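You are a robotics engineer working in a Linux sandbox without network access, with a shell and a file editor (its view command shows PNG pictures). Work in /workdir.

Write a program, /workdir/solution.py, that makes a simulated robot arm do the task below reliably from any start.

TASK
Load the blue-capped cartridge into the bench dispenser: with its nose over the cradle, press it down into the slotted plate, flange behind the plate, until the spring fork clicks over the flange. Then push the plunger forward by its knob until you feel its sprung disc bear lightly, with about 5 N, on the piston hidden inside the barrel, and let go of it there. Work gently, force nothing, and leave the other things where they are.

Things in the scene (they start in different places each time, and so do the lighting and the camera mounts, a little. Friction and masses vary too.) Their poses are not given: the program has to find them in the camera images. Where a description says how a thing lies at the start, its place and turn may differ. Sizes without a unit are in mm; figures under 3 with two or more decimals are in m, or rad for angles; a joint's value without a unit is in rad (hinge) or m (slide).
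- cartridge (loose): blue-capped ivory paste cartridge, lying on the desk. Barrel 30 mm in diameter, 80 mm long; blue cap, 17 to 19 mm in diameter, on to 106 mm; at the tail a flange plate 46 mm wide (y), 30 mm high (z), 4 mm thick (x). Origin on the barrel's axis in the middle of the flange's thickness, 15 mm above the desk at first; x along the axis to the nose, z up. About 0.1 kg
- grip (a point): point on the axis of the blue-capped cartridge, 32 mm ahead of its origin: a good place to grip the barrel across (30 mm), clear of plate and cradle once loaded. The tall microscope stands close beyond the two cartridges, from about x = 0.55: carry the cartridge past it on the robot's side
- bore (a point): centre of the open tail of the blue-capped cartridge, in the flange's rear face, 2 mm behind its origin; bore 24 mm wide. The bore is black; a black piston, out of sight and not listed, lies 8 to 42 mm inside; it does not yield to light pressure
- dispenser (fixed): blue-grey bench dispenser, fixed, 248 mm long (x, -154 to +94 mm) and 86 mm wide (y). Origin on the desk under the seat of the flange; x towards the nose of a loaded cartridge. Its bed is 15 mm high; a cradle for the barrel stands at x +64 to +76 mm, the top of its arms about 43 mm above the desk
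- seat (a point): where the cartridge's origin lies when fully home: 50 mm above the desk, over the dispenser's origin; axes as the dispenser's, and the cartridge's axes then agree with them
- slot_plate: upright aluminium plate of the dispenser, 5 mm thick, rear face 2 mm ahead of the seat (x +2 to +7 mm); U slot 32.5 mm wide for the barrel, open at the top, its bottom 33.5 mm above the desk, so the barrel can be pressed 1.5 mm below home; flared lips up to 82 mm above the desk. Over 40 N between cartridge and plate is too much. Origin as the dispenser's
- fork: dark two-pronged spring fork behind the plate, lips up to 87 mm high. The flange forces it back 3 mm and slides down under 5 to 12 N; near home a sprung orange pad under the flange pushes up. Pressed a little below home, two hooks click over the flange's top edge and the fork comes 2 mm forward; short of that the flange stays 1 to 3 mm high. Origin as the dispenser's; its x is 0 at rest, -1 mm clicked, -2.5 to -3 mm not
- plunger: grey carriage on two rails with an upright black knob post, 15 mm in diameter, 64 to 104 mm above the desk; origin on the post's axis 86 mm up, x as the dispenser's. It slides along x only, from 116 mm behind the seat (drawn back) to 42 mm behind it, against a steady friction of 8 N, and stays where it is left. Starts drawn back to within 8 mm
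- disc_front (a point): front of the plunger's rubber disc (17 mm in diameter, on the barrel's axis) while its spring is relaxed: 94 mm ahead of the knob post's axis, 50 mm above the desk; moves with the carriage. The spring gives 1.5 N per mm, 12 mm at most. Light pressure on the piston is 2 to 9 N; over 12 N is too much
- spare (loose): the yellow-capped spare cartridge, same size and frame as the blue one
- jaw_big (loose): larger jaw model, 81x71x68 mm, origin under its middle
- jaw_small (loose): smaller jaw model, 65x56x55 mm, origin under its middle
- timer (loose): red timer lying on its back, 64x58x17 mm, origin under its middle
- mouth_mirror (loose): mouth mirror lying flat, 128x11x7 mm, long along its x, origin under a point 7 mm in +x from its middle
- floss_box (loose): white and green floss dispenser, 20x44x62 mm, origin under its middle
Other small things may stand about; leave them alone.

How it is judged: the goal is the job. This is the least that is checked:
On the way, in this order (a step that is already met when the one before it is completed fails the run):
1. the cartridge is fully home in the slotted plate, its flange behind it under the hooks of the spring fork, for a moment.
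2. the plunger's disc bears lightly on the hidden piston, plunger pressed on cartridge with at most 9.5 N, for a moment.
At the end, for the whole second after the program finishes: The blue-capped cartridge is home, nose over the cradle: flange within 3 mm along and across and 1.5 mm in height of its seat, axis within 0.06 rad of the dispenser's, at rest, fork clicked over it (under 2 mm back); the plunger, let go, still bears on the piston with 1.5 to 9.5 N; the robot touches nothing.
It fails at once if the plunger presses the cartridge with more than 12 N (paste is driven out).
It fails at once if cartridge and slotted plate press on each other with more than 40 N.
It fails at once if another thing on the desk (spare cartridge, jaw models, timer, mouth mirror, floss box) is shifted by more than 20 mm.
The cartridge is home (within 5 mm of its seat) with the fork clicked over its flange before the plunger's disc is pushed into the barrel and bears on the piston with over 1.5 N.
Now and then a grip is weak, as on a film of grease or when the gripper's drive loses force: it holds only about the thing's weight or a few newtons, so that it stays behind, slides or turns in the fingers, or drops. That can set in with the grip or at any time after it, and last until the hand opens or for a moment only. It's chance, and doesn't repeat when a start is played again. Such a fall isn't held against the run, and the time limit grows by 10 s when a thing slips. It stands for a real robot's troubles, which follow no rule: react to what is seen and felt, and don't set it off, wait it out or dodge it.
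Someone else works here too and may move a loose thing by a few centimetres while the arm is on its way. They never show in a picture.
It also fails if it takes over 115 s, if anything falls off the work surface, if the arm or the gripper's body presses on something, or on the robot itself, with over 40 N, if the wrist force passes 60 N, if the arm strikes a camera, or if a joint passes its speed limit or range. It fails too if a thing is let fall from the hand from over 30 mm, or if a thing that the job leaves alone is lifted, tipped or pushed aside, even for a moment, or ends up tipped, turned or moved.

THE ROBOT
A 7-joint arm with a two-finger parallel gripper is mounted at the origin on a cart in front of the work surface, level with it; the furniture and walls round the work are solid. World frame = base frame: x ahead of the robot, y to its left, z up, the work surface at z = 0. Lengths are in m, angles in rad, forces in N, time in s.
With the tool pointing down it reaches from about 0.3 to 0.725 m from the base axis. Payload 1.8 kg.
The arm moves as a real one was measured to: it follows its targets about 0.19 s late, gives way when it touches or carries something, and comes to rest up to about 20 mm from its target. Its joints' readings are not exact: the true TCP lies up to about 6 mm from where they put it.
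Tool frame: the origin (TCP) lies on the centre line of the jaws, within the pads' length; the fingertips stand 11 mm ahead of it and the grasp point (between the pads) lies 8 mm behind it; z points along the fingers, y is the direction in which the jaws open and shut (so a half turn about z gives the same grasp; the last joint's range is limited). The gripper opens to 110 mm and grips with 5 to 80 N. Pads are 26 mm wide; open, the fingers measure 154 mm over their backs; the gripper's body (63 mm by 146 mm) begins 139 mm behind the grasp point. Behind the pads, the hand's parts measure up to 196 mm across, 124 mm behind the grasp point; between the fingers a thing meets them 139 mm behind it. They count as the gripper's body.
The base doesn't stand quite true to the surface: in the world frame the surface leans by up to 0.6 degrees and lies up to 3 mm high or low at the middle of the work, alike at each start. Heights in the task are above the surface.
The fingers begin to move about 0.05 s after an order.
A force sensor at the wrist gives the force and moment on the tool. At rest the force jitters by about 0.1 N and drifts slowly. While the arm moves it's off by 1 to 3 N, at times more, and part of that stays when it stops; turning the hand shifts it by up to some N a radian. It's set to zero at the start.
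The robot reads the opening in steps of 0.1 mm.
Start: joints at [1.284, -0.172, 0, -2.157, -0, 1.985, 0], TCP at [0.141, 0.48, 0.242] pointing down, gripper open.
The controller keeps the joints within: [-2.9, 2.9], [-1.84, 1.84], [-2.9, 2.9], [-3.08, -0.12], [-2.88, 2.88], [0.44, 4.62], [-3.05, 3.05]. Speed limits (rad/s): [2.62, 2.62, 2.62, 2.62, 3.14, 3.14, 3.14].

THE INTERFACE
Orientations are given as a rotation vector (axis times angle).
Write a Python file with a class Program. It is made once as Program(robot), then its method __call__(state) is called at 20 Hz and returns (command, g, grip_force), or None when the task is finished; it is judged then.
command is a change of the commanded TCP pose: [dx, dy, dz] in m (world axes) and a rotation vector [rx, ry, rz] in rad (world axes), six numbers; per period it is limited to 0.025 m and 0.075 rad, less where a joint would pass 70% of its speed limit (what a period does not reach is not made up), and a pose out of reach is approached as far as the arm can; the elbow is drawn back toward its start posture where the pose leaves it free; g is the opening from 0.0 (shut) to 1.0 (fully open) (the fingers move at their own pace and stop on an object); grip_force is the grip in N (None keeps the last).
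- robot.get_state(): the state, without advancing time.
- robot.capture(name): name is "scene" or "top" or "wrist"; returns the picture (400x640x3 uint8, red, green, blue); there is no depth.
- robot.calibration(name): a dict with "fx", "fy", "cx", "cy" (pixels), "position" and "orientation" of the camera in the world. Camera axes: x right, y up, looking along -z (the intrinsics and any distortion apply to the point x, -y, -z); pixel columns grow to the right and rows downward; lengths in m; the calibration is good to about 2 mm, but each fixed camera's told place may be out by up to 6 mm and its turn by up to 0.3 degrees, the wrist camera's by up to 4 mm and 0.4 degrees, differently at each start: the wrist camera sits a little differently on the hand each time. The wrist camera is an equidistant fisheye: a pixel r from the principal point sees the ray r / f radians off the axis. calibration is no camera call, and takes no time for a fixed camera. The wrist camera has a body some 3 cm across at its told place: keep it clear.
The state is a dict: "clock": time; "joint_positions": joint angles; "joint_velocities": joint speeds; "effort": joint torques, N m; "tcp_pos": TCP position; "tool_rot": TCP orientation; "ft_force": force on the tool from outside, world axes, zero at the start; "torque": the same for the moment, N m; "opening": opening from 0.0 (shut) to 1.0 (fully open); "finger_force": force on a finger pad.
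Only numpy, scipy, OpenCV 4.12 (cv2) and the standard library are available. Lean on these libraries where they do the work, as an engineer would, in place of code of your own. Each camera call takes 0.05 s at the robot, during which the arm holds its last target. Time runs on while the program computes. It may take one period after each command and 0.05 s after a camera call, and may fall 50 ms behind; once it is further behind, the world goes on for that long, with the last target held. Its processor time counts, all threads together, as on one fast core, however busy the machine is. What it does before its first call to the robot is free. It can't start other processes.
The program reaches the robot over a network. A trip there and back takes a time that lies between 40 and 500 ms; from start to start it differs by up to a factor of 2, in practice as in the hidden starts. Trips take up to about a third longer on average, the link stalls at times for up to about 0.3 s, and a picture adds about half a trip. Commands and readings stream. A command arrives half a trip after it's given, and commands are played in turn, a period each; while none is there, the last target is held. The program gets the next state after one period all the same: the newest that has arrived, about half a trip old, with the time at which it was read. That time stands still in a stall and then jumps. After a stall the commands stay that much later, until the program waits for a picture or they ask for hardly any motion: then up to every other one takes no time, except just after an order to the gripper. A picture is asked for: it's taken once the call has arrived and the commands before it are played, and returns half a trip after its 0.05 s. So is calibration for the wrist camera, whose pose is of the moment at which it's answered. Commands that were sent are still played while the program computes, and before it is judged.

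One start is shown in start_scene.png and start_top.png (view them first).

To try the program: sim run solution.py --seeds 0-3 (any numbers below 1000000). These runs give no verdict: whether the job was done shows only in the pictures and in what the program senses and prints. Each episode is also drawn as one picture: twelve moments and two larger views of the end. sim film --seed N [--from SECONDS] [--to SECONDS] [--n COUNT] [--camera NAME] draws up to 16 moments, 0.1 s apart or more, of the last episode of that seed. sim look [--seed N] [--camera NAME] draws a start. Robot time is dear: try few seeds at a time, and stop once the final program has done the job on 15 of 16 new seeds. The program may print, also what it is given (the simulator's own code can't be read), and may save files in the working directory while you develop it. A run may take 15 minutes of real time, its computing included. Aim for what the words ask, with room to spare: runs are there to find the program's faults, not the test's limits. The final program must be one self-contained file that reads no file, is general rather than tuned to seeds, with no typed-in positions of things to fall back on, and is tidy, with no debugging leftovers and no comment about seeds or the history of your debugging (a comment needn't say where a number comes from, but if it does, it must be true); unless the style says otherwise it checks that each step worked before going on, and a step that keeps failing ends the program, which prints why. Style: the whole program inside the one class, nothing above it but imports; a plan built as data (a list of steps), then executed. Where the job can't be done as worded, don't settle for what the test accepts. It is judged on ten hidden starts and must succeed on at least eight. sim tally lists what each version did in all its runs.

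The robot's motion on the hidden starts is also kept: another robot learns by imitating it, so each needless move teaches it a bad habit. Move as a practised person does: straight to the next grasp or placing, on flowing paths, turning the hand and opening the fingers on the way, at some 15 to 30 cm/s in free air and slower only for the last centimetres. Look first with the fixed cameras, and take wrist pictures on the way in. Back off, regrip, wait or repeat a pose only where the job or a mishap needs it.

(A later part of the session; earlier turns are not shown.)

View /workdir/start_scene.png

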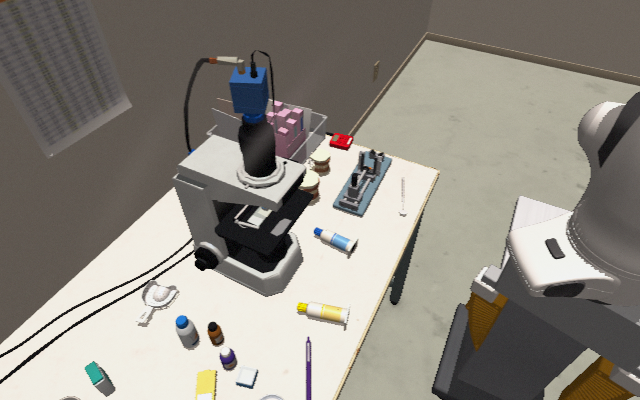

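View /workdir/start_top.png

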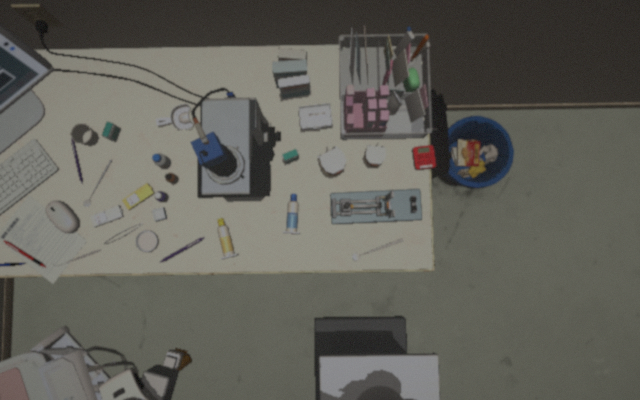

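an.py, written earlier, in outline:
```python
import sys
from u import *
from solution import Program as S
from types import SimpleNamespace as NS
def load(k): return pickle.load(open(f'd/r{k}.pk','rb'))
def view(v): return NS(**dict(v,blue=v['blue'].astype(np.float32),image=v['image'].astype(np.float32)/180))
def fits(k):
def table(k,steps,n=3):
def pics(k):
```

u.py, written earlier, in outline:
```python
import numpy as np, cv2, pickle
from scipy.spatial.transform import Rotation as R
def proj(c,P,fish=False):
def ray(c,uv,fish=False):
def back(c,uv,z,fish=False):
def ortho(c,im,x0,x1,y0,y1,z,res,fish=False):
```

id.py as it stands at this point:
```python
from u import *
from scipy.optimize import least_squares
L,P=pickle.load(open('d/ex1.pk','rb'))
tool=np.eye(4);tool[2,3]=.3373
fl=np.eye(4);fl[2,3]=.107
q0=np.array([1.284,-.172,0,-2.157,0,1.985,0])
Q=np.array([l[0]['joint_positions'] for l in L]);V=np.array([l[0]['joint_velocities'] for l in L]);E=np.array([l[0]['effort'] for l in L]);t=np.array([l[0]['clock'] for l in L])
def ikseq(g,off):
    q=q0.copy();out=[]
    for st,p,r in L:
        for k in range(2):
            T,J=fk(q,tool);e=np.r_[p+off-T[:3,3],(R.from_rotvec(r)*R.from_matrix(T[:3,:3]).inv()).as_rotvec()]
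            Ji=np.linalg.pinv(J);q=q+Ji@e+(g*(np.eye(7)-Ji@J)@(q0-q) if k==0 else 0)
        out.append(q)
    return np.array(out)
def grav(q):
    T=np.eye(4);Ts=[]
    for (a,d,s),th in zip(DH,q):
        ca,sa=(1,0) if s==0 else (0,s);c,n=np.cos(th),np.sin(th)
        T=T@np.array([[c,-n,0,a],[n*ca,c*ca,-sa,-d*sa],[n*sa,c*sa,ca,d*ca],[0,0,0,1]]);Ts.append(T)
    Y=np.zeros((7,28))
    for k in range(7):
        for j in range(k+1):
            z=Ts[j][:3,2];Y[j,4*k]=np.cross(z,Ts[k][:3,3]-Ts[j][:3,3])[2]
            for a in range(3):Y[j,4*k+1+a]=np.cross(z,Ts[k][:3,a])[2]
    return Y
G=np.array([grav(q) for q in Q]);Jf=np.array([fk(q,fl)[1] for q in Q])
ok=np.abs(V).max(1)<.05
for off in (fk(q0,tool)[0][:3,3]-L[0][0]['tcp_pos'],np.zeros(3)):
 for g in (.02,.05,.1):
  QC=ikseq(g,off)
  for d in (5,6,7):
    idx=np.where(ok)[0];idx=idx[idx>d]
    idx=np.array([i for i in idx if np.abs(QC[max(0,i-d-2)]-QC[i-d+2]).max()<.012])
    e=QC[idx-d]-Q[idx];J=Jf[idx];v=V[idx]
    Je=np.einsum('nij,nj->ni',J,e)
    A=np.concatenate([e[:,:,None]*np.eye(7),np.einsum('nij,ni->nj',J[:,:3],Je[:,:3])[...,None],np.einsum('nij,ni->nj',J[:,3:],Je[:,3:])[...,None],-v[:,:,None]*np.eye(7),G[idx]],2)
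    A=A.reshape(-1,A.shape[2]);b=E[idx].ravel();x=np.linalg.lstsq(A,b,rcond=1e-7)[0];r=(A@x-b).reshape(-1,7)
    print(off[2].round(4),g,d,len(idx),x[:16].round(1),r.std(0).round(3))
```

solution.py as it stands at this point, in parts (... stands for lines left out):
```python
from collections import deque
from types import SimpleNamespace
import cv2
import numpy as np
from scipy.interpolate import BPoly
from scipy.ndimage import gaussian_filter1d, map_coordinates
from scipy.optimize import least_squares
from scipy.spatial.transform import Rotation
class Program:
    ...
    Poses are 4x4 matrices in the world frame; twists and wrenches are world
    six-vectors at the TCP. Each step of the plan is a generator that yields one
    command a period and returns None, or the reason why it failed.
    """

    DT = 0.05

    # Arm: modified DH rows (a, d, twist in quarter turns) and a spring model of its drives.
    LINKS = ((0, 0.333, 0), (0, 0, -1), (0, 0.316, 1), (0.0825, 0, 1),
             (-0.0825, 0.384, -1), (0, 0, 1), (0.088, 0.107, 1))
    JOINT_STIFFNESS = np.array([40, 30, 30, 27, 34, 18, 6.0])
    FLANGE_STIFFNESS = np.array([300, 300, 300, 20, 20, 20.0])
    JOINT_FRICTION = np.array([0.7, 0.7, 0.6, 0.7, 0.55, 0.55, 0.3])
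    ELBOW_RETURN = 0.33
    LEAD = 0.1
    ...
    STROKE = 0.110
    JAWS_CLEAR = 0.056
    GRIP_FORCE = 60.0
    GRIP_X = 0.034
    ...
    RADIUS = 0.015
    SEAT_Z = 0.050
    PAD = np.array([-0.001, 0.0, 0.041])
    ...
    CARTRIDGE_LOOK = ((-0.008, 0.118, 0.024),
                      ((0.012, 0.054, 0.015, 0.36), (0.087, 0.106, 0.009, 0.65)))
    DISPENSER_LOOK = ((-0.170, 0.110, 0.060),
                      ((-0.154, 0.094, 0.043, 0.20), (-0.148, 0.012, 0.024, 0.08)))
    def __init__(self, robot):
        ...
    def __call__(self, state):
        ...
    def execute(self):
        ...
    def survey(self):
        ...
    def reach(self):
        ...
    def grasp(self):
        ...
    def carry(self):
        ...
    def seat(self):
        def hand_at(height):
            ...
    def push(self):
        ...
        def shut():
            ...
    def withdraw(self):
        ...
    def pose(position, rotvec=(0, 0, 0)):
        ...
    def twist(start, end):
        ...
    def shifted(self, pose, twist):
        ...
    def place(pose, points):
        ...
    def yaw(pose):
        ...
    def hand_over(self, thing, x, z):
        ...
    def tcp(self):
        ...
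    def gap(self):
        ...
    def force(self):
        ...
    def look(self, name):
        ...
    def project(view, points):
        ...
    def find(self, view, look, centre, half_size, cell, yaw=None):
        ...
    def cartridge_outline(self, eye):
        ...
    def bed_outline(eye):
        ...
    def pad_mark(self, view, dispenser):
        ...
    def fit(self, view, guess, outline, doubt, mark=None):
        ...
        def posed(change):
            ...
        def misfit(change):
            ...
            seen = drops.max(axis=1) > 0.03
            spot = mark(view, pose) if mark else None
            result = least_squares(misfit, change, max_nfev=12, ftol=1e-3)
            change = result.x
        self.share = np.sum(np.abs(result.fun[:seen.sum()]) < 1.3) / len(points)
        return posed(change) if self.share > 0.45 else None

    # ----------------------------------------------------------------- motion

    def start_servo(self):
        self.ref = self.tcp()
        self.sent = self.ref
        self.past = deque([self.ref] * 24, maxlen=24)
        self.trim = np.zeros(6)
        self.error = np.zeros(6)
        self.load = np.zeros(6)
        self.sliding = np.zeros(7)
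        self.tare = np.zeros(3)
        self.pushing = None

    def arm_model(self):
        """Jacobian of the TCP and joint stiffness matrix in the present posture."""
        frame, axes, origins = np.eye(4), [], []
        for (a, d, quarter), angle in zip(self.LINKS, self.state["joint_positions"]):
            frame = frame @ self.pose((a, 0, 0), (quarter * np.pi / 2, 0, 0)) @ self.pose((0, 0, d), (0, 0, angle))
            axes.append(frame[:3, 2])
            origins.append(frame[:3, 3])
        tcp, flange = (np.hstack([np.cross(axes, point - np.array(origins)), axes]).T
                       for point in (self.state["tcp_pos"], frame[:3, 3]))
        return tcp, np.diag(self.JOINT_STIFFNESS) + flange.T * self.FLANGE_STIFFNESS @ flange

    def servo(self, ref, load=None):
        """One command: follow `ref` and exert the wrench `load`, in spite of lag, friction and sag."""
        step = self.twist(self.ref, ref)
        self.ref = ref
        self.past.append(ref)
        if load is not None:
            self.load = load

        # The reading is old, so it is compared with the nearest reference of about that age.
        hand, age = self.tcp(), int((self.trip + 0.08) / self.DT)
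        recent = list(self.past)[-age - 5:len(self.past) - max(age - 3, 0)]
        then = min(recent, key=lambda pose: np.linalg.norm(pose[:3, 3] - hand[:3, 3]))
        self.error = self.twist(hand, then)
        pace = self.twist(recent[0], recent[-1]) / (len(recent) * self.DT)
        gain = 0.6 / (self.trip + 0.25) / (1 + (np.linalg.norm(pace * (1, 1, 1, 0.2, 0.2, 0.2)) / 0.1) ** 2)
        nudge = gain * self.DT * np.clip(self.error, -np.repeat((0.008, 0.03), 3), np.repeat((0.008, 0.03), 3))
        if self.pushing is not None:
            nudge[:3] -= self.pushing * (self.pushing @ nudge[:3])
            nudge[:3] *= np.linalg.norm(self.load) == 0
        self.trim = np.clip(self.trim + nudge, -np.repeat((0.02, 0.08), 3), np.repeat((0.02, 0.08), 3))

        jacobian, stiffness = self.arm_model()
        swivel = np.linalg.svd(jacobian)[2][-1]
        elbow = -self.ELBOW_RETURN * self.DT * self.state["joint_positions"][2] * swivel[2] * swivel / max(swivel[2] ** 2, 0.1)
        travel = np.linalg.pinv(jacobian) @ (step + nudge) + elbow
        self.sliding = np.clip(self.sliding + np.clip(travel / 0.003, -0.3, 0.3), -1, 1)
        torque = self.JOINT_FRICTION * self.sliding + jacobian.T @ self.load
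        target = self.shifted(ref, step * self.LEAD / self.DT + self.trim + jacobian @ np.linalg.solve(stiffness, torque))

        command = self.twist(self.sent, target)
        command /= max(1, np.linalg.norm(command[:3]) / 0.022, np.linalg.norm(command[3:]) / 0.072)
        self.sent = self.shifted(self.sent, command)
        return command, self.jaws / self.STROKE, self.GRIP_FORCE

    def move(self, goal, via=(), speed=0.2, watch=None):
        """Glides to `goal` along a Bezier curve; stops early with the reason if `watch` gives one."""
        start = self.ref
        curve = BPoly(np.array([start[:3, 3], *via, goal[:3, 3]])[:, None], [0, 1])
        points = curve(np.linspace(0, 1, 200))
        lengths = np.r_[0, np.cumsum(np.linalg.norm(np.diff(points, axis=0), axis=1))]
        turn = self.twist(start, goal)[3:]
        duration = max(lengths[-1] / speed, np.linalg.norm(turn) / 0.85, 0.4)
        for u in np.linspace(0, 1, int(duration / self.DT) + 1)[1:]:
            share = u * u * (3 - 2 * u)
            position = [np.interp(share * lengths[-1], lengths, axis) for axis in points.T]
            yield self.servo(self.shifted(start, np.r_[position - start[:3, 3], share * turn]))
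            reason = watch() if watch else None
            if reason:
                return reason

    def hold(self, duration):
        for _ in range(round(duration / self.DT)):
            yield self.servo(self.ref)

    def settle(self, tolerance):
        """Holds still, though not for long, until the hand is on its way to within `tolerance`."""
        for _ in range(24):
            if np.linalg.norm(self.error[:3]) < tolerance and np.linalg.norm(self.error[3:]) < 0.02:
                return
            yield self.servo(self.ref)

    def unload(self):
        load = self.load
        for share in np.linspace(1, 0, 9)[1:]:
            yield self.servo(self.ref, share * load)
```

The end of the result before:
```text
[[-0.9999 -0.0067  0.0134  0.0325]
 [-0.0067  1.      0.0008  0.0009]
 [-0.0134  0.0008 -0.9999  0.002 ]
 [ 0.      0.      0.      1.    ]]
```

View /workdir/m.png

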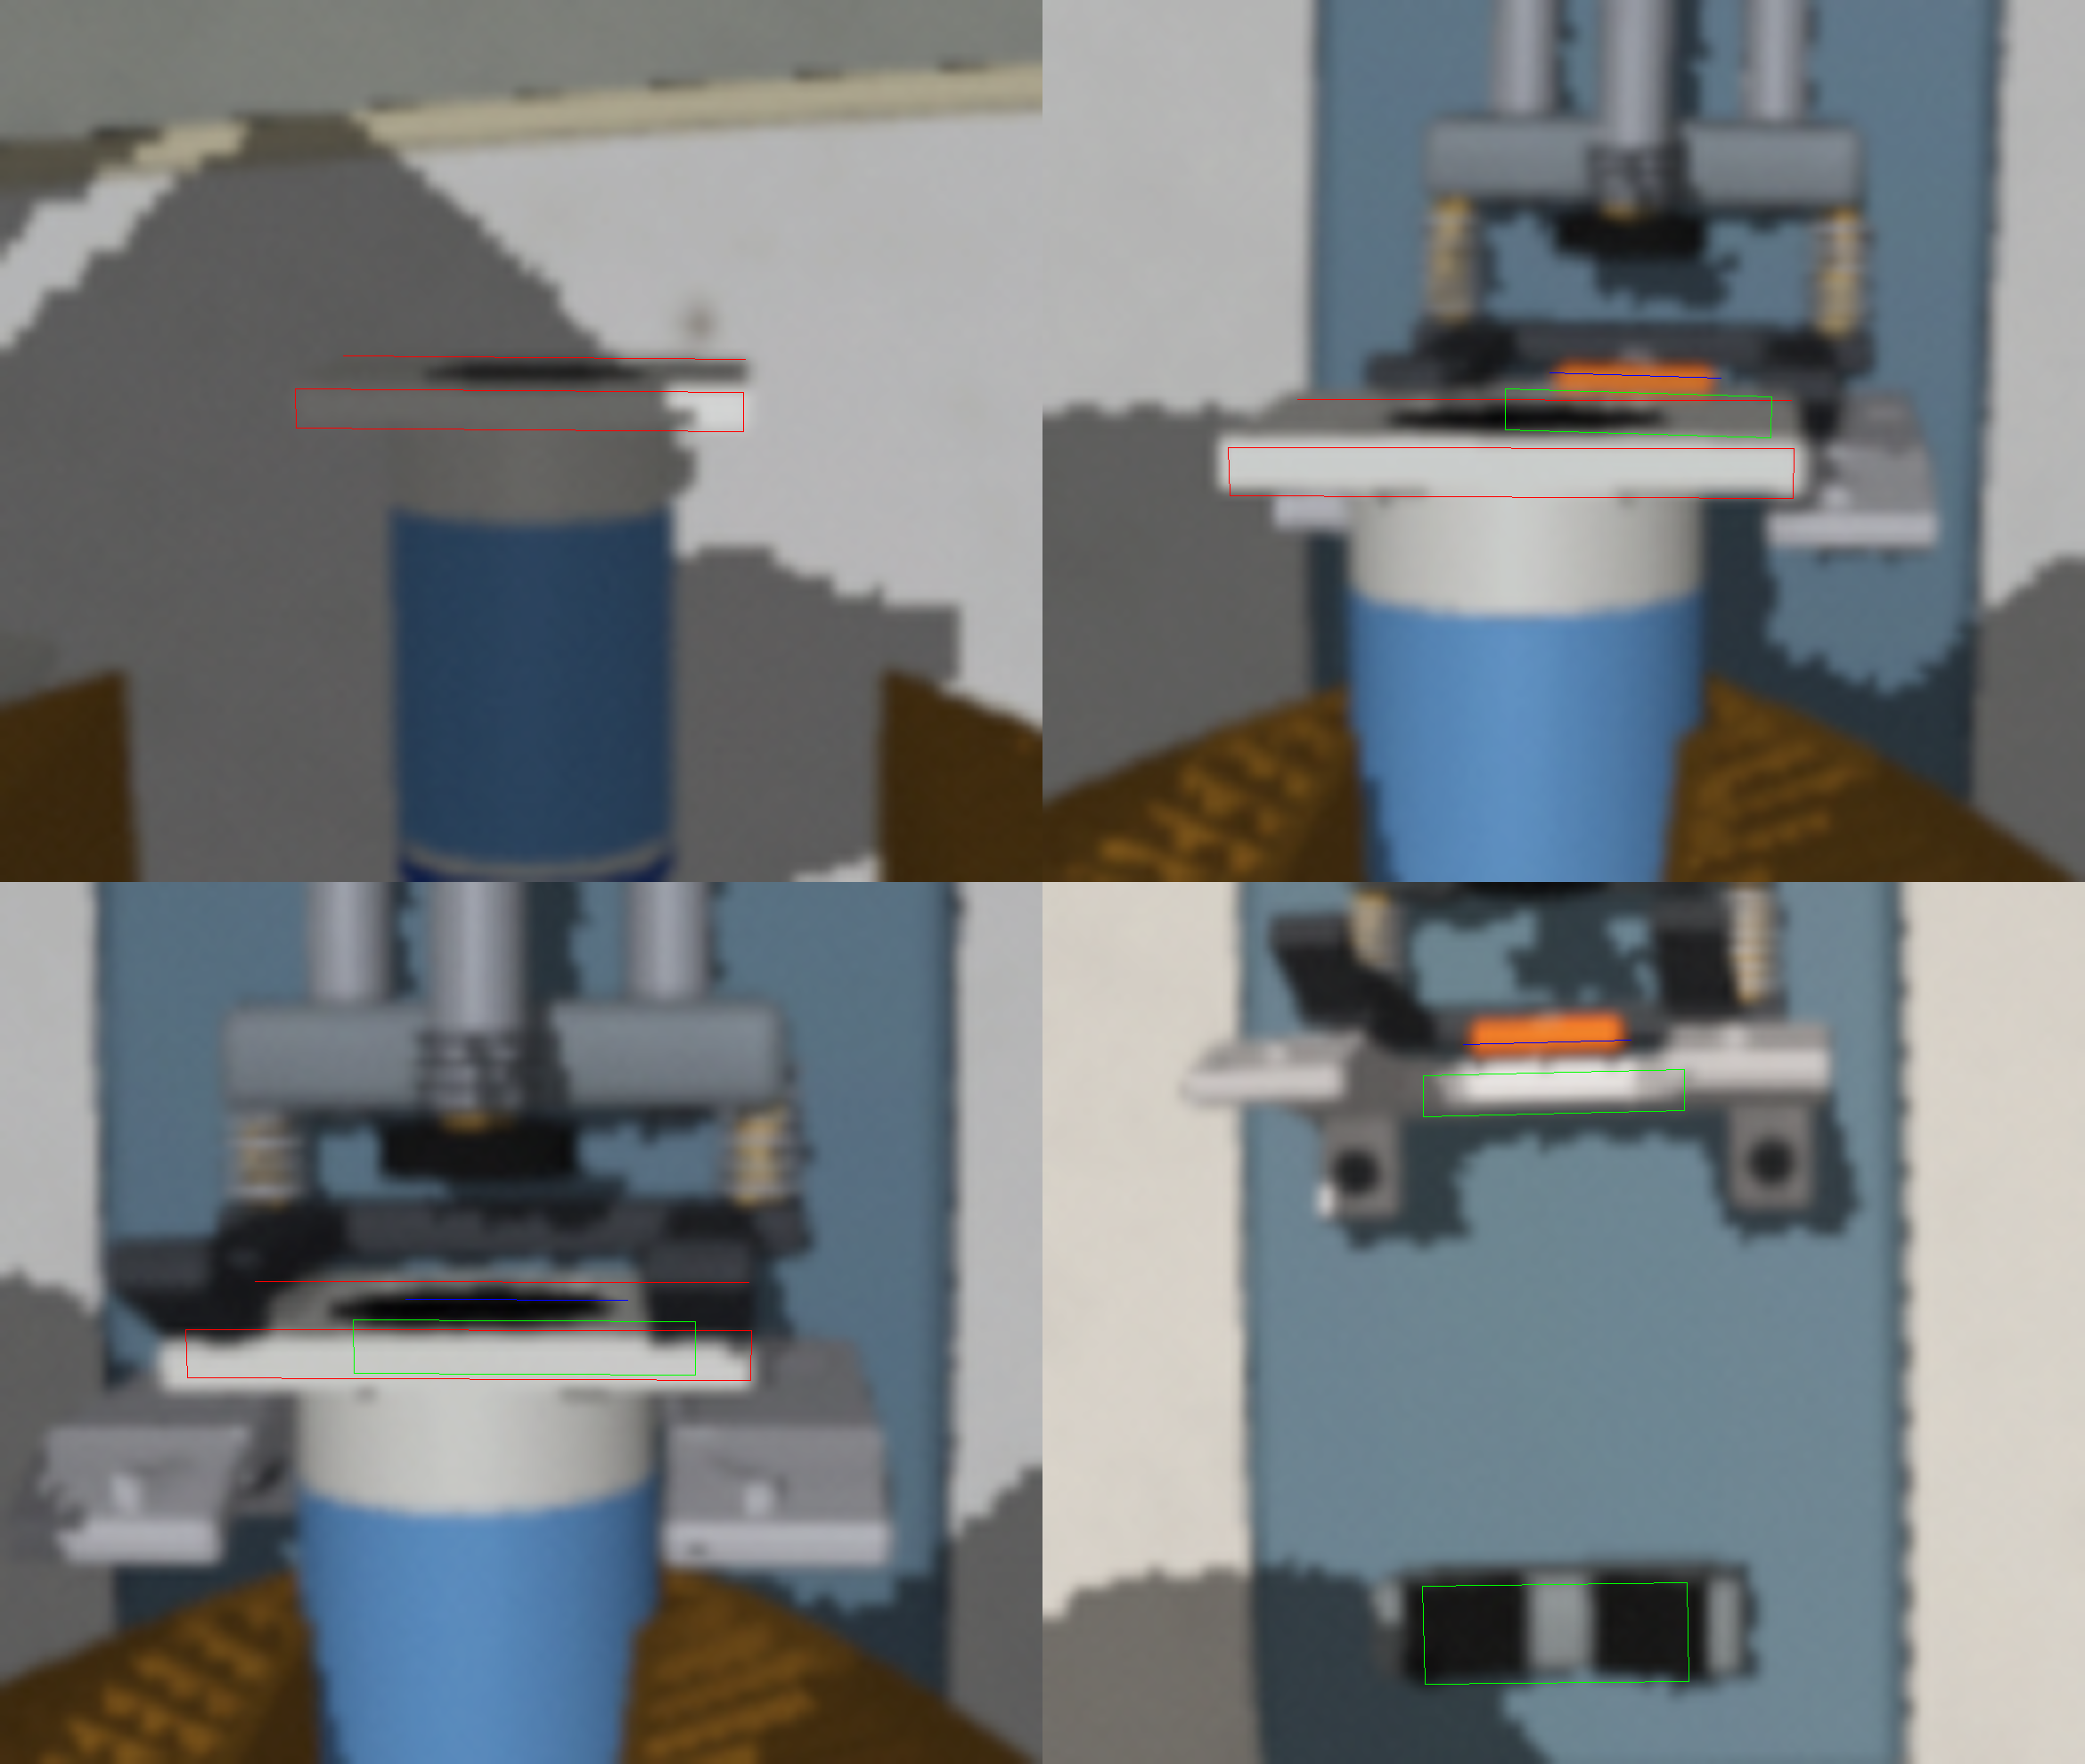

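```bash
cd /workdir; python3 -c "
from an import *
L,V,F=load(0)
for i in list(range(36,50))+list(range(118,140)):
  l=L[i];st=l['st'];print(i,l['step'],round(st['clock'],3),l['ref'][:3,3]*1e3,(l['sent'][:3,3]-l['ref'][:3,3])*1e3,(st['tcp_pos']-l['ref'][:3,3])*1e3,st['joint_velocities'].round(2))
print([(v['i'],v['st']['clock']) for v in V])
D=L[-1]['disp']
for j in (6,7,8):
  v=view(V[j]);d=s.fit(v,D,lambda e:s.bed_outline(e)[:,s.bed_outline(e)[0][:,0]<-.125],(.005,.005,.0005,1e-4,1e-4,.005));print((np.linalg.inv(D)@d)[:3,3]*1e3)
"
```

```text
36 reach 2.558 [431.8563 370.9821  86.468 ] [ 15.5342   3.2422 -10.8509] [-55.8446   5.2415  36.9666] [-0.34  0.4  -0.    0.21  0.19  0.15 -1.6 ]
37 reach 2.608 [435.3418 370.3282  82.716 ] [13.4936  4.282  -9.9722] [-50.7375   3.2307  35.8757] [-0.32  0.41  0.    0.24  0.19  0.13 -1.53]
38 reach 2.658 [437.9508 369.9547  79.5429] [11.4611  5.2891 -8.8499] [-44.9476   1.2897  34.3181] [-0.3   0.42  0.    0.26  0.19  0.12 -1.45]
39 reach 2.708 [439.7255 369.7912  77.0995] [ 9.5103  6.2121 -7.4404] [-38.5391  -0.6234  32.0919] [-0.28  0.42  0.    0.27  0.18  0.11 -1.36]
40 reach 2.758 [440.7417 369.7482  75.5412] [ 7.6956  7.0219 -5.7356] [-31.5789  -2.5164  29.0119] [-0.28  0.41  0.02  0.27  0.15  0.11 -1.25]
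41 reach 2.808 [441.0726 369.7449  75.    ] [ 6.2569  7.3995 -3.7462] [-24.3145  -4.2616  24.8998] [-0.28  0.4   0.06  0.26  0.11  0.11 -1.13]
42 reach 2.858 [441.0726 369.7449  75.    ] [ 5.7609  7.2765 -2.5588] [-17.4104  -5.7509  20.18  ] [-0.28  0.38  0.09  0.24  0.09  0.12 -1.01]
43 reach 2.9 [441.0726 369.7449  75.    ] [ 5.9095  7.208  -2.5261] [-12.3467  -6.7592  16.213 ] [-0.27  0.36  0.11  0.22  0.07  0.12 -0.9 ]
44 reach 2.942 [441.0726 369.7449  75.    ] [ 6.0087  7.1695 -2.552 ] [-7.9973 -7.5048 12.2714] [-0.25  0.33  0.12  0.19  0.05  0.12 -0.78]
45 reach 3.008 [441.0726 369.7449  75.    ] [ 6.2726  7.1343 -2.8011] [-2.63   -8.0559  6.2101] [-0.21  0.28  0.14  0.15  0.03  0.11 -0.59]
46 grasp 3.508 [441.1727 369.8213  74.4144] [ 5.5341  6.2178 -3.265 ] [-0.2913  3.106  -4.9035] [-0.02 -0.    0.03  0.01 -0.   -0.    0.  ]
47 grasp 3.775 [441.4418 370.027   72.7495] [ 5.7493  5.7313 -6.0285] [ 0.0783  2.5182 -3.0869] [-0.01 -0.   -0.    0.    0.   -0.   -0.  ]
48 grasp 3.825 [441.8223 370.3178  70.1407] [ 5.2495  5.2964 -7.9903] [-0.2109  2.1201 -0.4773] [-0.  0. -0.  0. -0. -0. -0.]
49 grasp 3.875 [442.2562 370.6494  66.725 ] [ 4.4715  5.0343 -9.8739] [-0.5956  1.7311  2.9377] [-0. -0.  0.  0. -0. -0. -0.]
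118 carry 7.325 [511.0878  -1.4323 133.2844] [  3.357  -19.8452  -2.7461] [-13.1767  80.181   15.4721] [-0.38 -0.   -0.13 -0.06  0.    0.08  0.37]
119 carry 7.375 [511.674   -8.9798 131.1636] [  3.1926 -18.3017  -3.4192] [-12.1022  75.4114  16.5916] [-0.37  0.   -0.12 -0.06  0.    0.08  0.36]
120 carry 7.425 [511.9935 -15.7544 129.0767] [  3.0621 -16.6298  -4.039 ] [-11.0339  70.3054  17.7536] [-0.36  0.   -0.11 -0.05 -0.    0.08  0.35]
121 carry 7.475 [512.0668 -21.7118 127.0666] [  2.9982 -14.8582  -4.5937] [-9.9665 64.8664 18.871 ] [-0.35  0.01 -0.1  -0.05 -0.    0.08  0.33]
122 carry 7.517 [511.9232 -26.8089 125.1801] [  2.8298 -12.5935  -4.832 ] [-9.0032 60.8445 19.9579] [-0.34  0.02 -0.09 -0.04  0.    0.08  0.32]
123 carry 7.575 [511.6262 -31.0138 123.4843] [  2.4725 -10.0596  -4.5274] [-7.6826 52.8934 20.3136] [-0.32  0.04 -0.07 -0.03 -0.    0.09  0.3 ]
124 carry 7.625 [511.2471 -34.3012 122.0467] [ 2.3318 -7.4254 -4.1191] [-6.5139 46.3666 20.3003] [-0.31  0.07 -0.06 -0.02 -0.    0.1   0.29]
125 carry 7.667 [510.8783 -36.6597 120.9431] [ 2.447  -4.745  -3.6027] [-5.5269 41.0083 19.9303] [-0.3   0.09 -0.05 -0.01  0.    0.11  0.28]
126 carry 7.725 [510.6047 -38.0811 120.2401] [ 2.7768 -1.9188 -2.977 ] [-4.4612 32.389  18.1435] [-0.28  0.12 -0.03 -0.   -0.    0.11  0.26]
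127 carry 7.775 [510.5091 -38.5619 120.    ] [ 3.6916  0.9874 -2.048 ] [-3.794  25.025  15.8837] [-0.26  0.13 -0.01 -0.    0.    0.12  0.24]
128 carry 7.825 [510.5091 -38.5619 120.    ] [ 4.8601  2.685  -1.4422] [-3.3528 17.9408 13.123 ] [-0.24  0.14  0.   -0.   -0.    0.12  0.22]
129 carry 7.875 [510.5091 -38.5619 120.    ] [ 5.7776  3.1411 -1.3122] [-3.0549 11.6282 10.1987] [-0.21  0.14 -0.   -0.   -0.    0.12  0.2 ]
130 carry 7.917 [510.5091 -38.5619 120.    ] [ 6.6629  3.68   -1.1614] [-2.9273  6.9757  7.7165] [-0.19  0.14  0.   -0.    0.    0.11  0.18]
131 carry 7.975 [510.5091 -38.5619 120.    ] [ 7.4812  3.6853 -0.9562] [-2.9568  1.4739  4.3428] [-0.15  0.13 -0.   -0.01  0.    0.1   0.15]
132 carry 8.025 [510.5091 -38.5619 120.    ] [ 8.0968  3.7015 -0.5539] [-3.1801 -2.2084  1.7284] [-0.11  0.1   0.   -0.02  0.    0.08  0.13]
133 seat 8.533 [510.5521 -38.5547 119.4839] [ 9.4776  3.2944 -1.3601] [-2.4966  4.6252 -2.6165] [-0.04  0.01  0.04  0.02  0.01  0.    0.  ]
134 seat 8.633 [510.6654 -38.5357 118.1233] [ 9.8194  3.0759 -3.1721] [-2.1268  4.152  -0.9461] [-0.03  0.    0.01  0.01  0.   -0.   -0.  ]
135 seat 8.683 [510.8257 -38.5089 116.1997] [ 9.3164  2.9588 -4.6354] [-2.1887  3.7365  1.0456] [-0.02  0.    0.    0.    0.    0.   -0.  ]
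136 seat 8.725 [511.0094 -38.4782 113.9945] [ 8.7615  2.831  -5.5414] [-2.3394  3.4167  3.2734] [-0.01  0.    0.    0.   -0.   -0.    0.  ]
137 seat 8.783 [511.1931 -38.4474 111.7894] [ 8.1569  2.7234 -5.8855] [-2.5246  3.0891  5.4737] [-0.01  0.    0.   -0.   -0.   -0.    0.  ]
138 seat 8.833 [511.3533 -38.4206 109.8658] [ 7.502   2.6264 -5.667 ] [-2.7008  2.9215  7.3803] [-0.  0.  0.  0. -0. -0. -0.]
139 seat 8.883 [511.4667 -38.4016 108.5051] [ 7.0506  2.4869 -4.7485] [-2.8252  2.8484  8.7199] [-0.  0.  0.  0.  0.  0.  0.]
[(0, 0.5667), (46, 3.5083), (133, 8.5333), (263, 15.5667), (271, 16.4), (279, 17.2583), (339, 20.7083), (437, 26.0583), (466, 28.125)]
[ 3.3831 -4.0605  0.0621]
[ 4.6176 -1.8176 -0.047 ]
[ 9.7327 -0.4403 -0.1213]
```

```bash
cd /workdir; cat > dyn.py <<'E'
from u import *
tool=np.eye(4);tool[2,3]=.3373
fl=np.eye(4);fl[2,3]=.107
q0=np.array([1.284,-.172,0,-2.157,0,1.985,0])
MS=[4.97,.647,3.229,3.588,1.226,1.667,1.9];CM=[(.0039,.0021,-.0476),(-.0031,-.0287,.0035),(.0275,.0392,-.0665),(-.0532,.1044,.0275),(-.012,.041,-.0384),(.06,-.0141,-.0105),(0,0,.135)];IN=[.01,.02,.025,.025,.025,.004,.008]
def mass(q):
    T=np.eye(4);Z=[];O=[];M=np.zeros((7,7))
    for k,((a,d,s),t) in enumerate(zip(DH,q)):
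        ca,sa=(1,0) if s==0 else (0,s);c,n=np.cos(t),np.sin(t)
        T=T@np.array([[c,-n,0,a],[n*ca,c*ca,-sa,-d*sa],[n*sa,c*sa,ca,d*ca],[0,0,0,1]]);Z.append(T[:3,2]);O.append(T[:3,3])
        z=np.array(Z);Jv=np.cross(z,T[:3,:3]@CM[k]+T[:3,3]-np.array(O));M[:k+1,:k+1]+=MS[k]*Jv@Jv.T+IN[k]*z@z.T
    return M
def ikstep(q,p,Rm,g):
    for k in range(2):
        T,J=fk(q,tool);e=np.r_[p-T[:3,3],R.from_matrix(Rm@T[:3,:3].T).as_rotvec()]
        Ji=np.linalg.pinv(J);w=np.zeros(7);w[2]=-q[2];q=q+Ji@e+(g*(np.eye(7)-Ji@J)@w if k==0 else 0)
    return q
E
cat > id2.py <<'E'
from dyn import *
from scipy.optimize import least_squares
import sys
segs=[]
def add(states,cmds,breaks):
    T0=fk(q0,tool)[0];p0=states[0]['tcp_pos'];R0=R.from_rotvec(states[0]['tool_rot']).as_matrix()
    QC={}
    for g in (.02,.06):
        q=q0.copy();o=[]
        for p,Rm in cmds: q=ikstep(q,p-p0+T0[:3,3],Rm@R0.T@T0[:3,:3],g);o.append(q)
        QC[g]=np.array(o)
    t=np.array([s['clock'] for s in states]);Q=np.array([s['joint_positions'] for s in states]);V=np.array([s['joint_velocities'] for s in states])
    for a,b in breaks:
        segs.append(dict(t=t[a:b],Q=Q[a:b],V=V[a:b],A=QC[.02][max(a-1,0):b],B=QC[.06][max(a-1,0):b],t0=np.median((t[a:b]-.05*np.arange(b-a))[5:]),M=np.array([mass(q) for q in Q[a:b]]),J=np.array([fk(q,fl)[1] for q in Q[a:b]]),Jt=np.array([fk(q,tool)[1] for q in Q[a:b]])))
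L,P=pickle.load(open('d/ex1.pk','rb'));t=np.array([l[0]['clock'] for l in L]);br=[0]+list(np.where(np.diff(t)>.8)[0]+1)+[len(L)];print(br)
add([l[0] for l in L],[(l[1],R.from_rotvec(l[2]).as_matrix()) for l in L],[(a,min(b,a+110)) for a,b in zip(br[:-1],br[1:])][:9])
L,V,F=pickle.load(open('d/r0.pk','rb'))
add([l['st'] for l in L],[(l['sent'][:3,3],l['sent'][:3,:3]) for l in L],[(1,46),(76,133),(134,180),(280,339)])
def sim(Pm,sg,dl):
    Kq,Kx,Dq,Dx,Fr,b,arm,g=Pm[:,:7],Pm[:,7:9],Pm[:,9:16],Pm[:,16:18],Pm[:,18:25],Pm[:,25:32],Pm[:,32:39],Pm[:,39]
    n=len(Pm);h=.0125;t=sg['t'];q=np.tile(sg['Q'][0],(n,1));v=np.tile(sg['V'][0],(n,1));I=np.eye(7);ts=np.arange(t[0],t[-1]+h,h);out=[];f=np.zeros((n,7))
    for tt in ts:
        out.append(q);i=min(np.searchsorted(t,tt),len(t)-1);J=sg['J'][i];Pp=J[:3].T@J[:3];Pr=J[3:].T@J[3:]
        K=Kq[:,:,None]*I+Kx[:,0,None,None]*Pp+Kx[:,1,None,None]*Pr;D=Dq[:,:,None]*I+Dx[:,0,None,None]*Pp+Dx[:,1,None,None]*Pr
        x=np.clip((tt-sg['t0']-dl)/.05,0,len(sg['A'])-1.001);k=x.astype(int);w=(x-k)[:,None];gg=((g-.02)/.04)[:,None]
        qc=(1-gg)*(sg['A'][k]*(1-w)+sg['A'][k+1]*w)+gg*(sg['B'][k]*(1-w)+sg['B'][k+1]*w)
        M=sg['M'][i]+arm[:,:,None]*I;rhs=np.einsum('nij,nj->ni',M,v)+h*(np.einsum('nij,nj->ni',K,qc-q)-b)
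        vv=v
        for it in range(3): vv=np.linalg.solve(M+h*D+h*(Fr/np.sqrt(vv**2+.004**2))[:,:,None]*I,rhs[...,None])[...,0]
        v=vv;q=q+h*v
    out=np.array(out);x=(t-t[0])/h;k=np.minimum(x.astype(int),len(ts)-2);w=(x-k)[:,None,None];e=out[k]*(1-w)+out[k+1]*w-sg['Q'][:,None]
    return np.concatenate([np.einsum('tij,tnj->tni',sg['Jt'],e)*np.repeat([1e3,300],3),e[...,2:3]*100],2).transpose(1,0,2).reshape(n,-1)
x0=np.r_[40,30,50,25,35,25,10,400,15,4,6,5,5,3,2,1,37,2,[.8]*6,.36,np.zeros(7),[.15]*7,.035,[.3]*9,[.2]*4];sc=np.r_[x0[:25]*.4,[.4]*7,[.15]*7,.02,[.15]*13]
def allr(X): return np.hstack([sim(X,sg,X[:,40+i]) for i,sg in enumerate(segs)]+[(X-x0)/sc*2])
def jac(x):
    r=allr(np.vstack([x,x+np.diag(sc*.01)]));return ((r[1:]-r[0])/(sc*.01)[:,None]).T
r=least_squares(lambda x:allr(x[None])[0],x0,jac,x_scale=sc,loss='soft_l1',f_scale=1,max_nfev=25,verbose=0);x=r.x
for n,a,b in (('Kq',0,7),('Kx',7,9),('Dq',9,16),('Dx',16,18),('F',18,25),('b',25,32),('arm',32,39),('g',39,40),('dl',40,99)):print(n,x[a:b].round(3))
for i,sg in enumerate(segs):print(i,np.sqrt((sim(x[None],sg,x[None,40+i]).reshape(-1,7)**2).mean(0)).round(1))
np.save('par.npy',x)
E
time python3 id2.py
```

```text
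[0, np.int64(67), np.int64(95), np.int64(171), np.int64(201), np.int64(237), np.int64(293), np.int64(339), np.int64(495), np.int64(731), 766]
Kq [20.983 29.348 27.509 25.573 42.212 23.363  8.563]
Kx [369.217  12.352]
Dq [5.696 7.991 4.612 4.524 4.141 2.216 1.259]
Dx [37.71   1.958]
F [0.9   1.189 0.802 1.137 0.981 0.688 0.342]
b [ 0.291 -1.9    0.17   1.375  0.017  0.273 -0.04 ]
arm [0.034 0.388 0.112 0.207 0.173 0.102 0.055]
g [0.049]
dl [0.361 0.314 0.308 0.309 0.312 0.31  0.315 0.461 0.395 0.308 0.316 0.314 0.31 ]
0 [0.7 0.8 0.6 0.4 0.2 0.9 0.4]
1 [0.5 0.5 0.4 0.2 0.2 0.7 0.4]
2 [0.6 1.9 0.7 0.3 0.4 1.8 0.3]
3 [0.3 0.4 0.3 0.2 0.3 0.7 0.4]
4 [0.5 0.2 0.5 0.3 0.4 0.3 0.8]
5 [0.4 0.2 0.5 0.3 0.4 0.5 0.8]
6 [1.  0.6 0.4 0.1 0.7 0.2 0.2]
7 [0.7 0.7 0.6 0.4 1.1 0.3 0.2]
8 [0.5 1.1 0.8 0.  0.2 1.3 0.1]
9 [0.4 0.5 0.6 0.4 0.3 0.4 0.2]
10 [0.7 0.7 1.4 0.3 0.7 0.4 0.6]
11 [0.7 0.4 1.2 0.4 0.7 0.5 0.8]
12 [0.5 0.6 0.5 0.6 0.4 0.4 0.5]

real	0m45.111s
user	0m52.856s
sys	0m0.774s
```

```bash
cd /workdir; python3 - <<'E'
s=open('solution.py').read()
a=s.index('    # Arm: modified');b=s.index('    # Hand\n')
s=s[:a]+'''    # The arm, a soft spring with friction. Links are (a, d, twist in quarter turns, mass, its centre).
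    LINKS = ((0, 0.333, 0, 5.0, (0, 0, -0.05)), (0, 0, -1, 0.6, (0, -0.03, 0)),
             (0, 0.316, 1, 3.2, (0.03, 0.04, -0.07)), (0.0825, 0, 1, 3.6, (-0.05, 0.10, 0.03)),
             (-0.0825, 0.384, -1, 1.2, (-0.01, 0.04, -0.04)), (0, 0, 1, 1.7, (0.06, -0.01, -0.01)),
             (0.088, 0.107, 1, 1.9, (0, 0, 0.03)))
    JOINT_STIFFNESS = np.array([21, 29, 28, 26, 42, 23, 8.6])
    JOINT_DAMPING = np.array([5.7, 8.0, 4.6, 4.5, 4.1, 2.2, 1.3])
    JOINT_INERTIA = np.array([0.15, 0.45, 0.2, 0.25, 0.2, 0.11, 0.06])
    JOINT_FRICTION = np.array([0.8, 1.0, 0.7, 0.95, 0.8, 0.6, 0.3])
    JOINT_BIAS = np.array([0.3, -0.7, 0.17, 0.45, 0, 0.1, 0])
    FLANGE_STIFFNESS = np.repeat([370, 12.4], 3)
    FLANGE_DAMPING = np.repeat([38, 2.0], 3)
    ELBOW_RETURN = 0.05

'''+s[b:]
a=s.index('    # ----------------------------------------------------------------- motion')
s=s[:a]+'''    # ----------------------------------------------------------------- motion

    def start_servo(self):
        self.ref = self.sent = self.tcp()
        self.joints = self.state["joint_positions"].copy()
        self.tool = np.linalg.inv(self.link_frames()[-1]) @ self.ref
        self.rates = np.zeros(7)
        self.sliding = np.zeros(7)
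        self.past = deque([self.ref] * 30, maxlen=30)
        self.delay = 0.4
        self.trim = np.zeros(6)
        self.error = np.zeros(6)
        self.load = np.zeros(6)
        self.touching = False

    def link_frames(self):
        frames = [np.eye(4)]
        for (a, d, quarter, _, _), angle in zip(self.LINKS, self.joints):
            cos, sin, upright = np.cos(angle), np.sin(angle), quarter == 0
            frames.append(frames[-1] @ np.array([[cos, -sin, 0, a],
                                                 [sin * upright, cos * upright, -quarter, -quarter * d],
                                                 [sin * quarter, cos * quarter, upright, upright * d],
                                                 [0, 0, 0, 1]]))
        return np.array(frames[1:])

    def arm_model(self):
        """TCP pose, its Jacobian and the joint stiffness, damping and inertia at the reference."""
        frames = self.link_frames()
        axes, origins = frames[:, :3, 2], frames[:, :3, 3]
        hand = frames[-1] @ self.tool
        points = [hand[:3, 3], origins[-1]] + [self.place(f, link[4]) for f, link in zip(frames, self.LINKS)]
        levers = np.cross(axes, np.array(points)[:, None] - origins)
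        tcp, flange = (np.hstack([lever, axes]).T for lever in levers[:2])
        inertia = np.diag(self.JOINT_INERTIA)
        for count, (lever, link) in enumerate(zip(levers[2:], self.LINKS), 1):
            inertia[:count, :count] += link[3] * lever[:count] @ lever[:count].T
        return (hand, tcp, np.diag(self.JOINT_STIFFNESS) + flange.T * self.FLANGE_STIFFNESS @ flange,
                np.diag(self.JOINT_DAMPING) + flange.T * self.FLANGE_DAMPING @ flange, inertia)

    def update_trim(self):
        """Integrates the tracking error, taken against the reference that the old reading answers."""
        hand = self.tcp()
        track = np.array([pose[:3, 3] for pose in reversed(self.past)])
        distance = np.linalg.norm(track - hand[:3, 3], axis=1)
        expected = self.delay / self.DT
        age = np.argmin(distance[1:-1] + 0.0004 * np.abs(np.arange(1, len(track) - 1) - expected)) + 1
        speed = np.linalg.norm(track[age - 1] - track[age + 1]) / (2 * self.DT)
        if speed > 0.1:
            self.delay += 0.15 * (age * self.DT - self.delay)
        self.error = self.twist(hand, self.past[-1 - age])
        gain = self.DT * self.GAIN / (self.delay + 0.2) / (1 + (speed / self.VS) ** 2)
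        limit = np.repeat((0.006, 0.02), 3)
        nudge = gain * np.clip(self.error, -limit, limit)
        if self.touching:
            nudge *= (0, 0, 0, 0.5, 0.5, 0.5)
        self.trim = np.clip(self.trim + nudge, -3 * limit, 3 * limit)
        return nudge

    GAIN, VS, NG, EPS = 0.5, 0.1, 0.5, 0.002

    def servo(self, ref, load=None):
        """One command: follow `ref` and exert the wrench `load`, in spite of lag, friction and sag."""
        self.ref = ref
        self.past.append(ref)
        if load is not None:
            self.load = load
        nudge = self.update_trim()

        hand, jacobian, stiffness, damping, inertia = self.arm_model()
        inverse = np.linalg.pinv(jacobian)
        swivel = np.eye(7)[2] - inverse @ jacobian[:, 2]
        travel = inverse @ self.twist(hand, ref) - self.ELBOW_RETURN * self.joints[2] * swivel
        self.joints += travel
        change = travel / self.DT - self.rates
        self.rates += change
        self.sliding = np.clip(self.sliding + np.clip((travel + self.NG * inverse @ nudge) / self.EPS, -0.5, 0.5), -1, 1)
        torque = (inertia @ np.clip(change / self.DT, -3, 3) + damping @ self.rates + self.JOINT_BIAS
                  + self.JOINT_FRICTION * self.sliding + jacobian.T @ self.load)
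        target = self.shifted(hand, self.trim + jacobian @ (0.5 * travel + np.linalg.solve(stiffness, torque)))

        command = self.twist(self.sent, target)
        command[:3] /= max(1, np.linalg.norm(command[:3]) / 0.024)
        command[3:] /= max(1, np.linalg.norm(command[3:]) / 0.074)
        self.sent = self.shifted(self.sent, command)
        return command, self.jaws / self.STROKE, self.grip

    def move(self, goal, via=(), speed=0.25, watch=None):
        """Glides to `goal` on a Bezier curve; brakes and returns the reason if `watch` gives one."""
        start = self.ref
        points = BPoly(np.array([start[:3, 3], *via, goal[:3, 3]])[:, None], [0, 1])(np.linspace(0, 1, 400))
        lengths = np.r_[0, np.cumsum(np.linalg.norm(np.diff(points, axis=0), axis=1))]
        turn = self.twist(start, goal)[3:]
        cruise = max(round(max(lengths[-1] / speed, np.linalg.norm(turn) / 1.25) / self.DT), 7)
        shares = np.cumsum(np.convolve(np.ones(cruise), np.hanning(min(cruise, 13) + 2)[1:-1]))
        shares = np.r_[0, shares / shares[-1]]
        tick, pace, reason = 0.0, 1.0, None
        while tick < len(shares) - 1 and pace > 0:
            tick += pace
            share = np.interp(tick, np.arange(len(shares)), shares)
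            position = [np.interp(share * lengths[-1], lengths, axis) for axis in points.T]
            yield self.servo(self.shifted(start, np.r_[position - start[:3, 3], share * turn]))
            reason = reason or (watch() if watch else None)
            pace -= 0.2 * bool(reason)
        return reason

    def hold(self, duration):
        for _ in range(round(duration / self.DT)):
            yield self.servo(self.ref)

    def unload(self):
        load = self.load
        for share in np.linspace(1, 0, 9)[1:]:
            yield self.servo(self.ref, share * load)
'''
open('solution.py','w').write(s)
E
cat > off.py <<'E'
from dyn import *
from solution import Program as S
from multiprocessing import Pool
x0=np.load('par.npy')
def run(arg):
    seed,kw=arg;rg=np.random.default_rng(seed);x=x0.copy()
    x[:18]*=1+.08*rg.standard_normal(18);x[18:25]*=1+.15*rg.standard_normal(7);x[25:32]*=1+.25*rg.standard_normal()
    dl=int(rg.integers(4,13));s=S(None);s.grip=60;s.__dict__.update(kw)
    q=q0+[0,.0026,0,-.0055,0,0,0];v=np.zeros(7);qc=q0.copy();Tc=fk(q0,tool)[0];pipe=[np.zeros(6)]*dl
    def st():
        T=fk(q,tool)[0];return dict(tcp_pos=T[:3,3],tool_rot=R.from_matrix(T[:3,:3]).as_rotvec(),joint_positions=q.copy())
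    s.state=st();s.start_servo();marks=[];n=[0]
    def mark(name,off=0): marks.append((name,n[0]+dl+off,s.ref))
    def script():
        C=s.pose((.42+rg.uniform(-.02,.02),rg.uniform(.27,.38),.015),(0,0,rg.uniform(-.45,.2)));D=s.pose((.51,rg.uniform(-.02,.07),0),(0,0,-1.57+rg.uniform(-.25,.25)))
        h=s.hand_over(C,.03,.06);yield from s.move(h,[h[:3,3]+(-.03,0,.05)]);yield from s.hold(.15);mark('pic1');mark('pic1b',6)
        for _ in range(dl+4): s.past.append(s.ref);yield None
        C=C@s.pose(rg.uniform(-.008,.008,3)*[1,1,0]);g=s.hand_over(C,.03,0);yield from s.move(g,[g[:3,3]+(0,0,.04)],.1);mark('grasp',2);yield from s.hold(.7)
        h=s.hand_over(D,.03,.12);p=s.ref[:3,3];yield from s.move(h,[p+(0,0,.09),p+(-.03,-.03,.17),(h@s.pose((.08,0,-.04)))[:3,3]]);yield from s.hold(.15);mark('pic2');mark('pic2b',6)
        for _ in range(dl+4): s.past.append(s.ref);yield None
        D=D@s.pose(rg.uniform(-.008,.008,3)*[1,1,0]);yield from s.move(s.hand_over(D,.03,.1),[s.hand_over(D,.03,.113)[:3,3]],.05);mark('entry');yield from s.hold(.3);mark('entry2')
        yield from s.move(s.hand_over(D,.03,.05),(),.04);b=s.hand_over(D,-.146,.088);p=s.ref[:3,3]
        yield from s.move(b,[p+(0,0,.11)]*2+[b[:3,3]+(0,0,.07)]*2,.2);mark('knob',2);yield from s.hold(2);mark('late');yield from s.hold(1)
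    hist=[];h=.0125
    for out in script():
        n[0]+=1;pipe.append(None if out is None else out[0]);c=pipe.pop(0);qa=qc
        if c is not None: Tc=s.shifted(Tc,c);qc=ikstep(qc,Tc[:3,3],Tc[:3,:3],x[39])
        J=fk(q,fl)[1];Pp=J[:3].T@J[:3];Pr=J[3:].T@J[3:];K=np.diag(x[:7])+x[7]*Pp+x[8]*Pr;Dm=np.diag(x[9:16])+x[16]*Pp+x[17]*Pr;M=mass(q)+np.diag(x[32:39])
        for k in range(4):
            rhs=M@v+h*(K@(qa+(qc-qa)*k/4-q)-x[25:32])
            for it in range(6): v=np.linalg.solve(M+h*Dm+h*np.diag(x[18:25]/np.sqrt(v**2+.0015**2)),rhs)
            q=q+h*v
        s.state=st();hist.append(fk(q,tool)[0])
    r={nm:s.twist(ref,hist[min(i-1,len(hist)-1)]) for nm,i,ref in marks}
    r['pic1b']-=r['pic1'];r['pic2b']-=r['pic2'];return r,s.delay/.05-dl
if __name__=='__main__':
  with Pool(4) as p:
    for kw in [{},dict(GAIN=0),dict(GAIN=.3),dict(GAIN=.8),dict(NG=0),dict(NG=1.5),dict(VS=.04),dict(VS=.3),dict(EPS=.001),dict(EPS=.004)]:
        rs=p.map(run,[(i,kw) for i in range(12)])
        print(kw,'dl %.1f'%np.mean([r[1] for r in rs]));print('   ',' | '.join('%s %.1f %.1f %.0f'%(k,*(np.sqrt(np.mean([[r[0][k][:2]@r[0][k][:2],r[0][k][2]**2,r[0][k][3:]@r[0][k][3:]] for r in rs],0))*1e3)) for k in rs[0][0]))
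E
OMP_NUM_THREADS=1 python3 off.py
```

```text
{} dl 1.5
    pic1 2.5 1.7 13 | pic1b 0.9 0.2 5 | grasp 1.0 0.8 6 | pic2 1.7 0.5 11 | pic2b 0.5 0.3 2 | entry 1.4 0.7 7 | entry2 1.4 0.3 7 | knob 1.0 0.9 5 | late 0.9 1.2 4
{'GAIN': 0} dl 1.5
    pic1 2.4 2.0 15 | pic1b 0.9 0.1 4 | grasp 1.4 1.9 13 | pic2 2.7 1.9 10 | pic2b 0.5 0.3 2 | entry 2.7 2.1 11 | entry2 2.8 1.9 11 | knob 2.9 1.8 11 | late 2.6 2.6 10
{'GAIN': 0.3} dl 1.5
    pic1 2.4 1.8 14 | pic1b 0.9 0.1 5 | grasp 1.0 1.1 8 | pic2 1.9 0.7 10 | pic2b 0.5 0.3 2 | entry 1.7 0.9 7 | entry2 1.7 0.6 7 | knob 1.0 0.8 6 | late 0.6 1.7 3
{'GAIN': 0.8} dl 1.5
    pic1 2.6 1.5 12 | pic1b 0.9 0.2 6 | grasp 1.2 0.6 4 | pic2 1.7 0.3 11 | pic2b 0.5 0.3 2 | entry 1.1 0.8 6 | entry2 1.3 0.4 5 | knob 1.0 1.1 6 | late 1.0 1.5 6
{'NG': 0} dl 1.5
    pic1 2.5 1.7 13 | pic1b 0.9 0.1 5 | grasp 1.1 0.7 6 | pic2 1.7 0.5 12 | pic2b 0.5 0.3 2 | entry 1.5 0.8 7 | entry2 1.6 0.3 7 | knob 1.3 0.9 8 | late 0.7 2.1 4
{'NG': 1.5} dl 1.5
    pic1 2.5 1.7 13 | pic1b 0.8 0.2 6 | grasp 0.9 0.9 5 | pic2 1.8 0.5 11 | pic2b 0.5 0.3 2 | entry 1.1 0.7 5 | entry2 1.1 0.3 4 | knob 1.0 0.9 5 | late 0.8 1.1 4
{'VS': 0.04} dl 1.5
    pic1 2.4 1.8 14 | pic1b 0.9 0.1 5 | grasp 0.9 0.9 7 | pic2 1.8 0.5 12 | pic2b 0.5 0.3 2 | entry 1.5 0.8 7 | entry2 1.5 0.5 7 | knob 1.1 0.8 6 | late 0.9 1.3 4
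{'VS': 0.3} dl 1.4
    pic1 3.0 1.5 12 | pic1b 0.9 0.2 6 | grasp 1.4 0.8 7 | pic2 2.6 0.7 13 | pic2b 0.5 0.4 2 | entry 1.7 0.5 8 | entry2 1.5 0.5 7 | knob 1.4 1.5 6 | late 1.0 1.1 5
{'EPS': 0.001} dl 1.5
    pic1 2.5 1.7 13 | pic1b 0.8 0.1 6 | grasp 0.9 0.8 6 | pic2 1.7 0.5 11 | pic2b 0.5 0.3 2 | entry 1.3 0.7 6 | entry2 1.3 0.3 5 | knob 1.0 0.9 5 | late 0.8 1.1 5
{'EPS': 0.004} dl 1.6
    pic1 2.6 1.7 13 | pic1b 1.2 0.2 3 | grasp 1.1 0.7 7 | pic2 1.9 0.5 12 | pic2b 0.5 0.3 2 | entry 1.6 0.8 7 | entry2 1.7 0.4 7 | knob 1.1 1.0 7 | late 0.8 1.7 3
```

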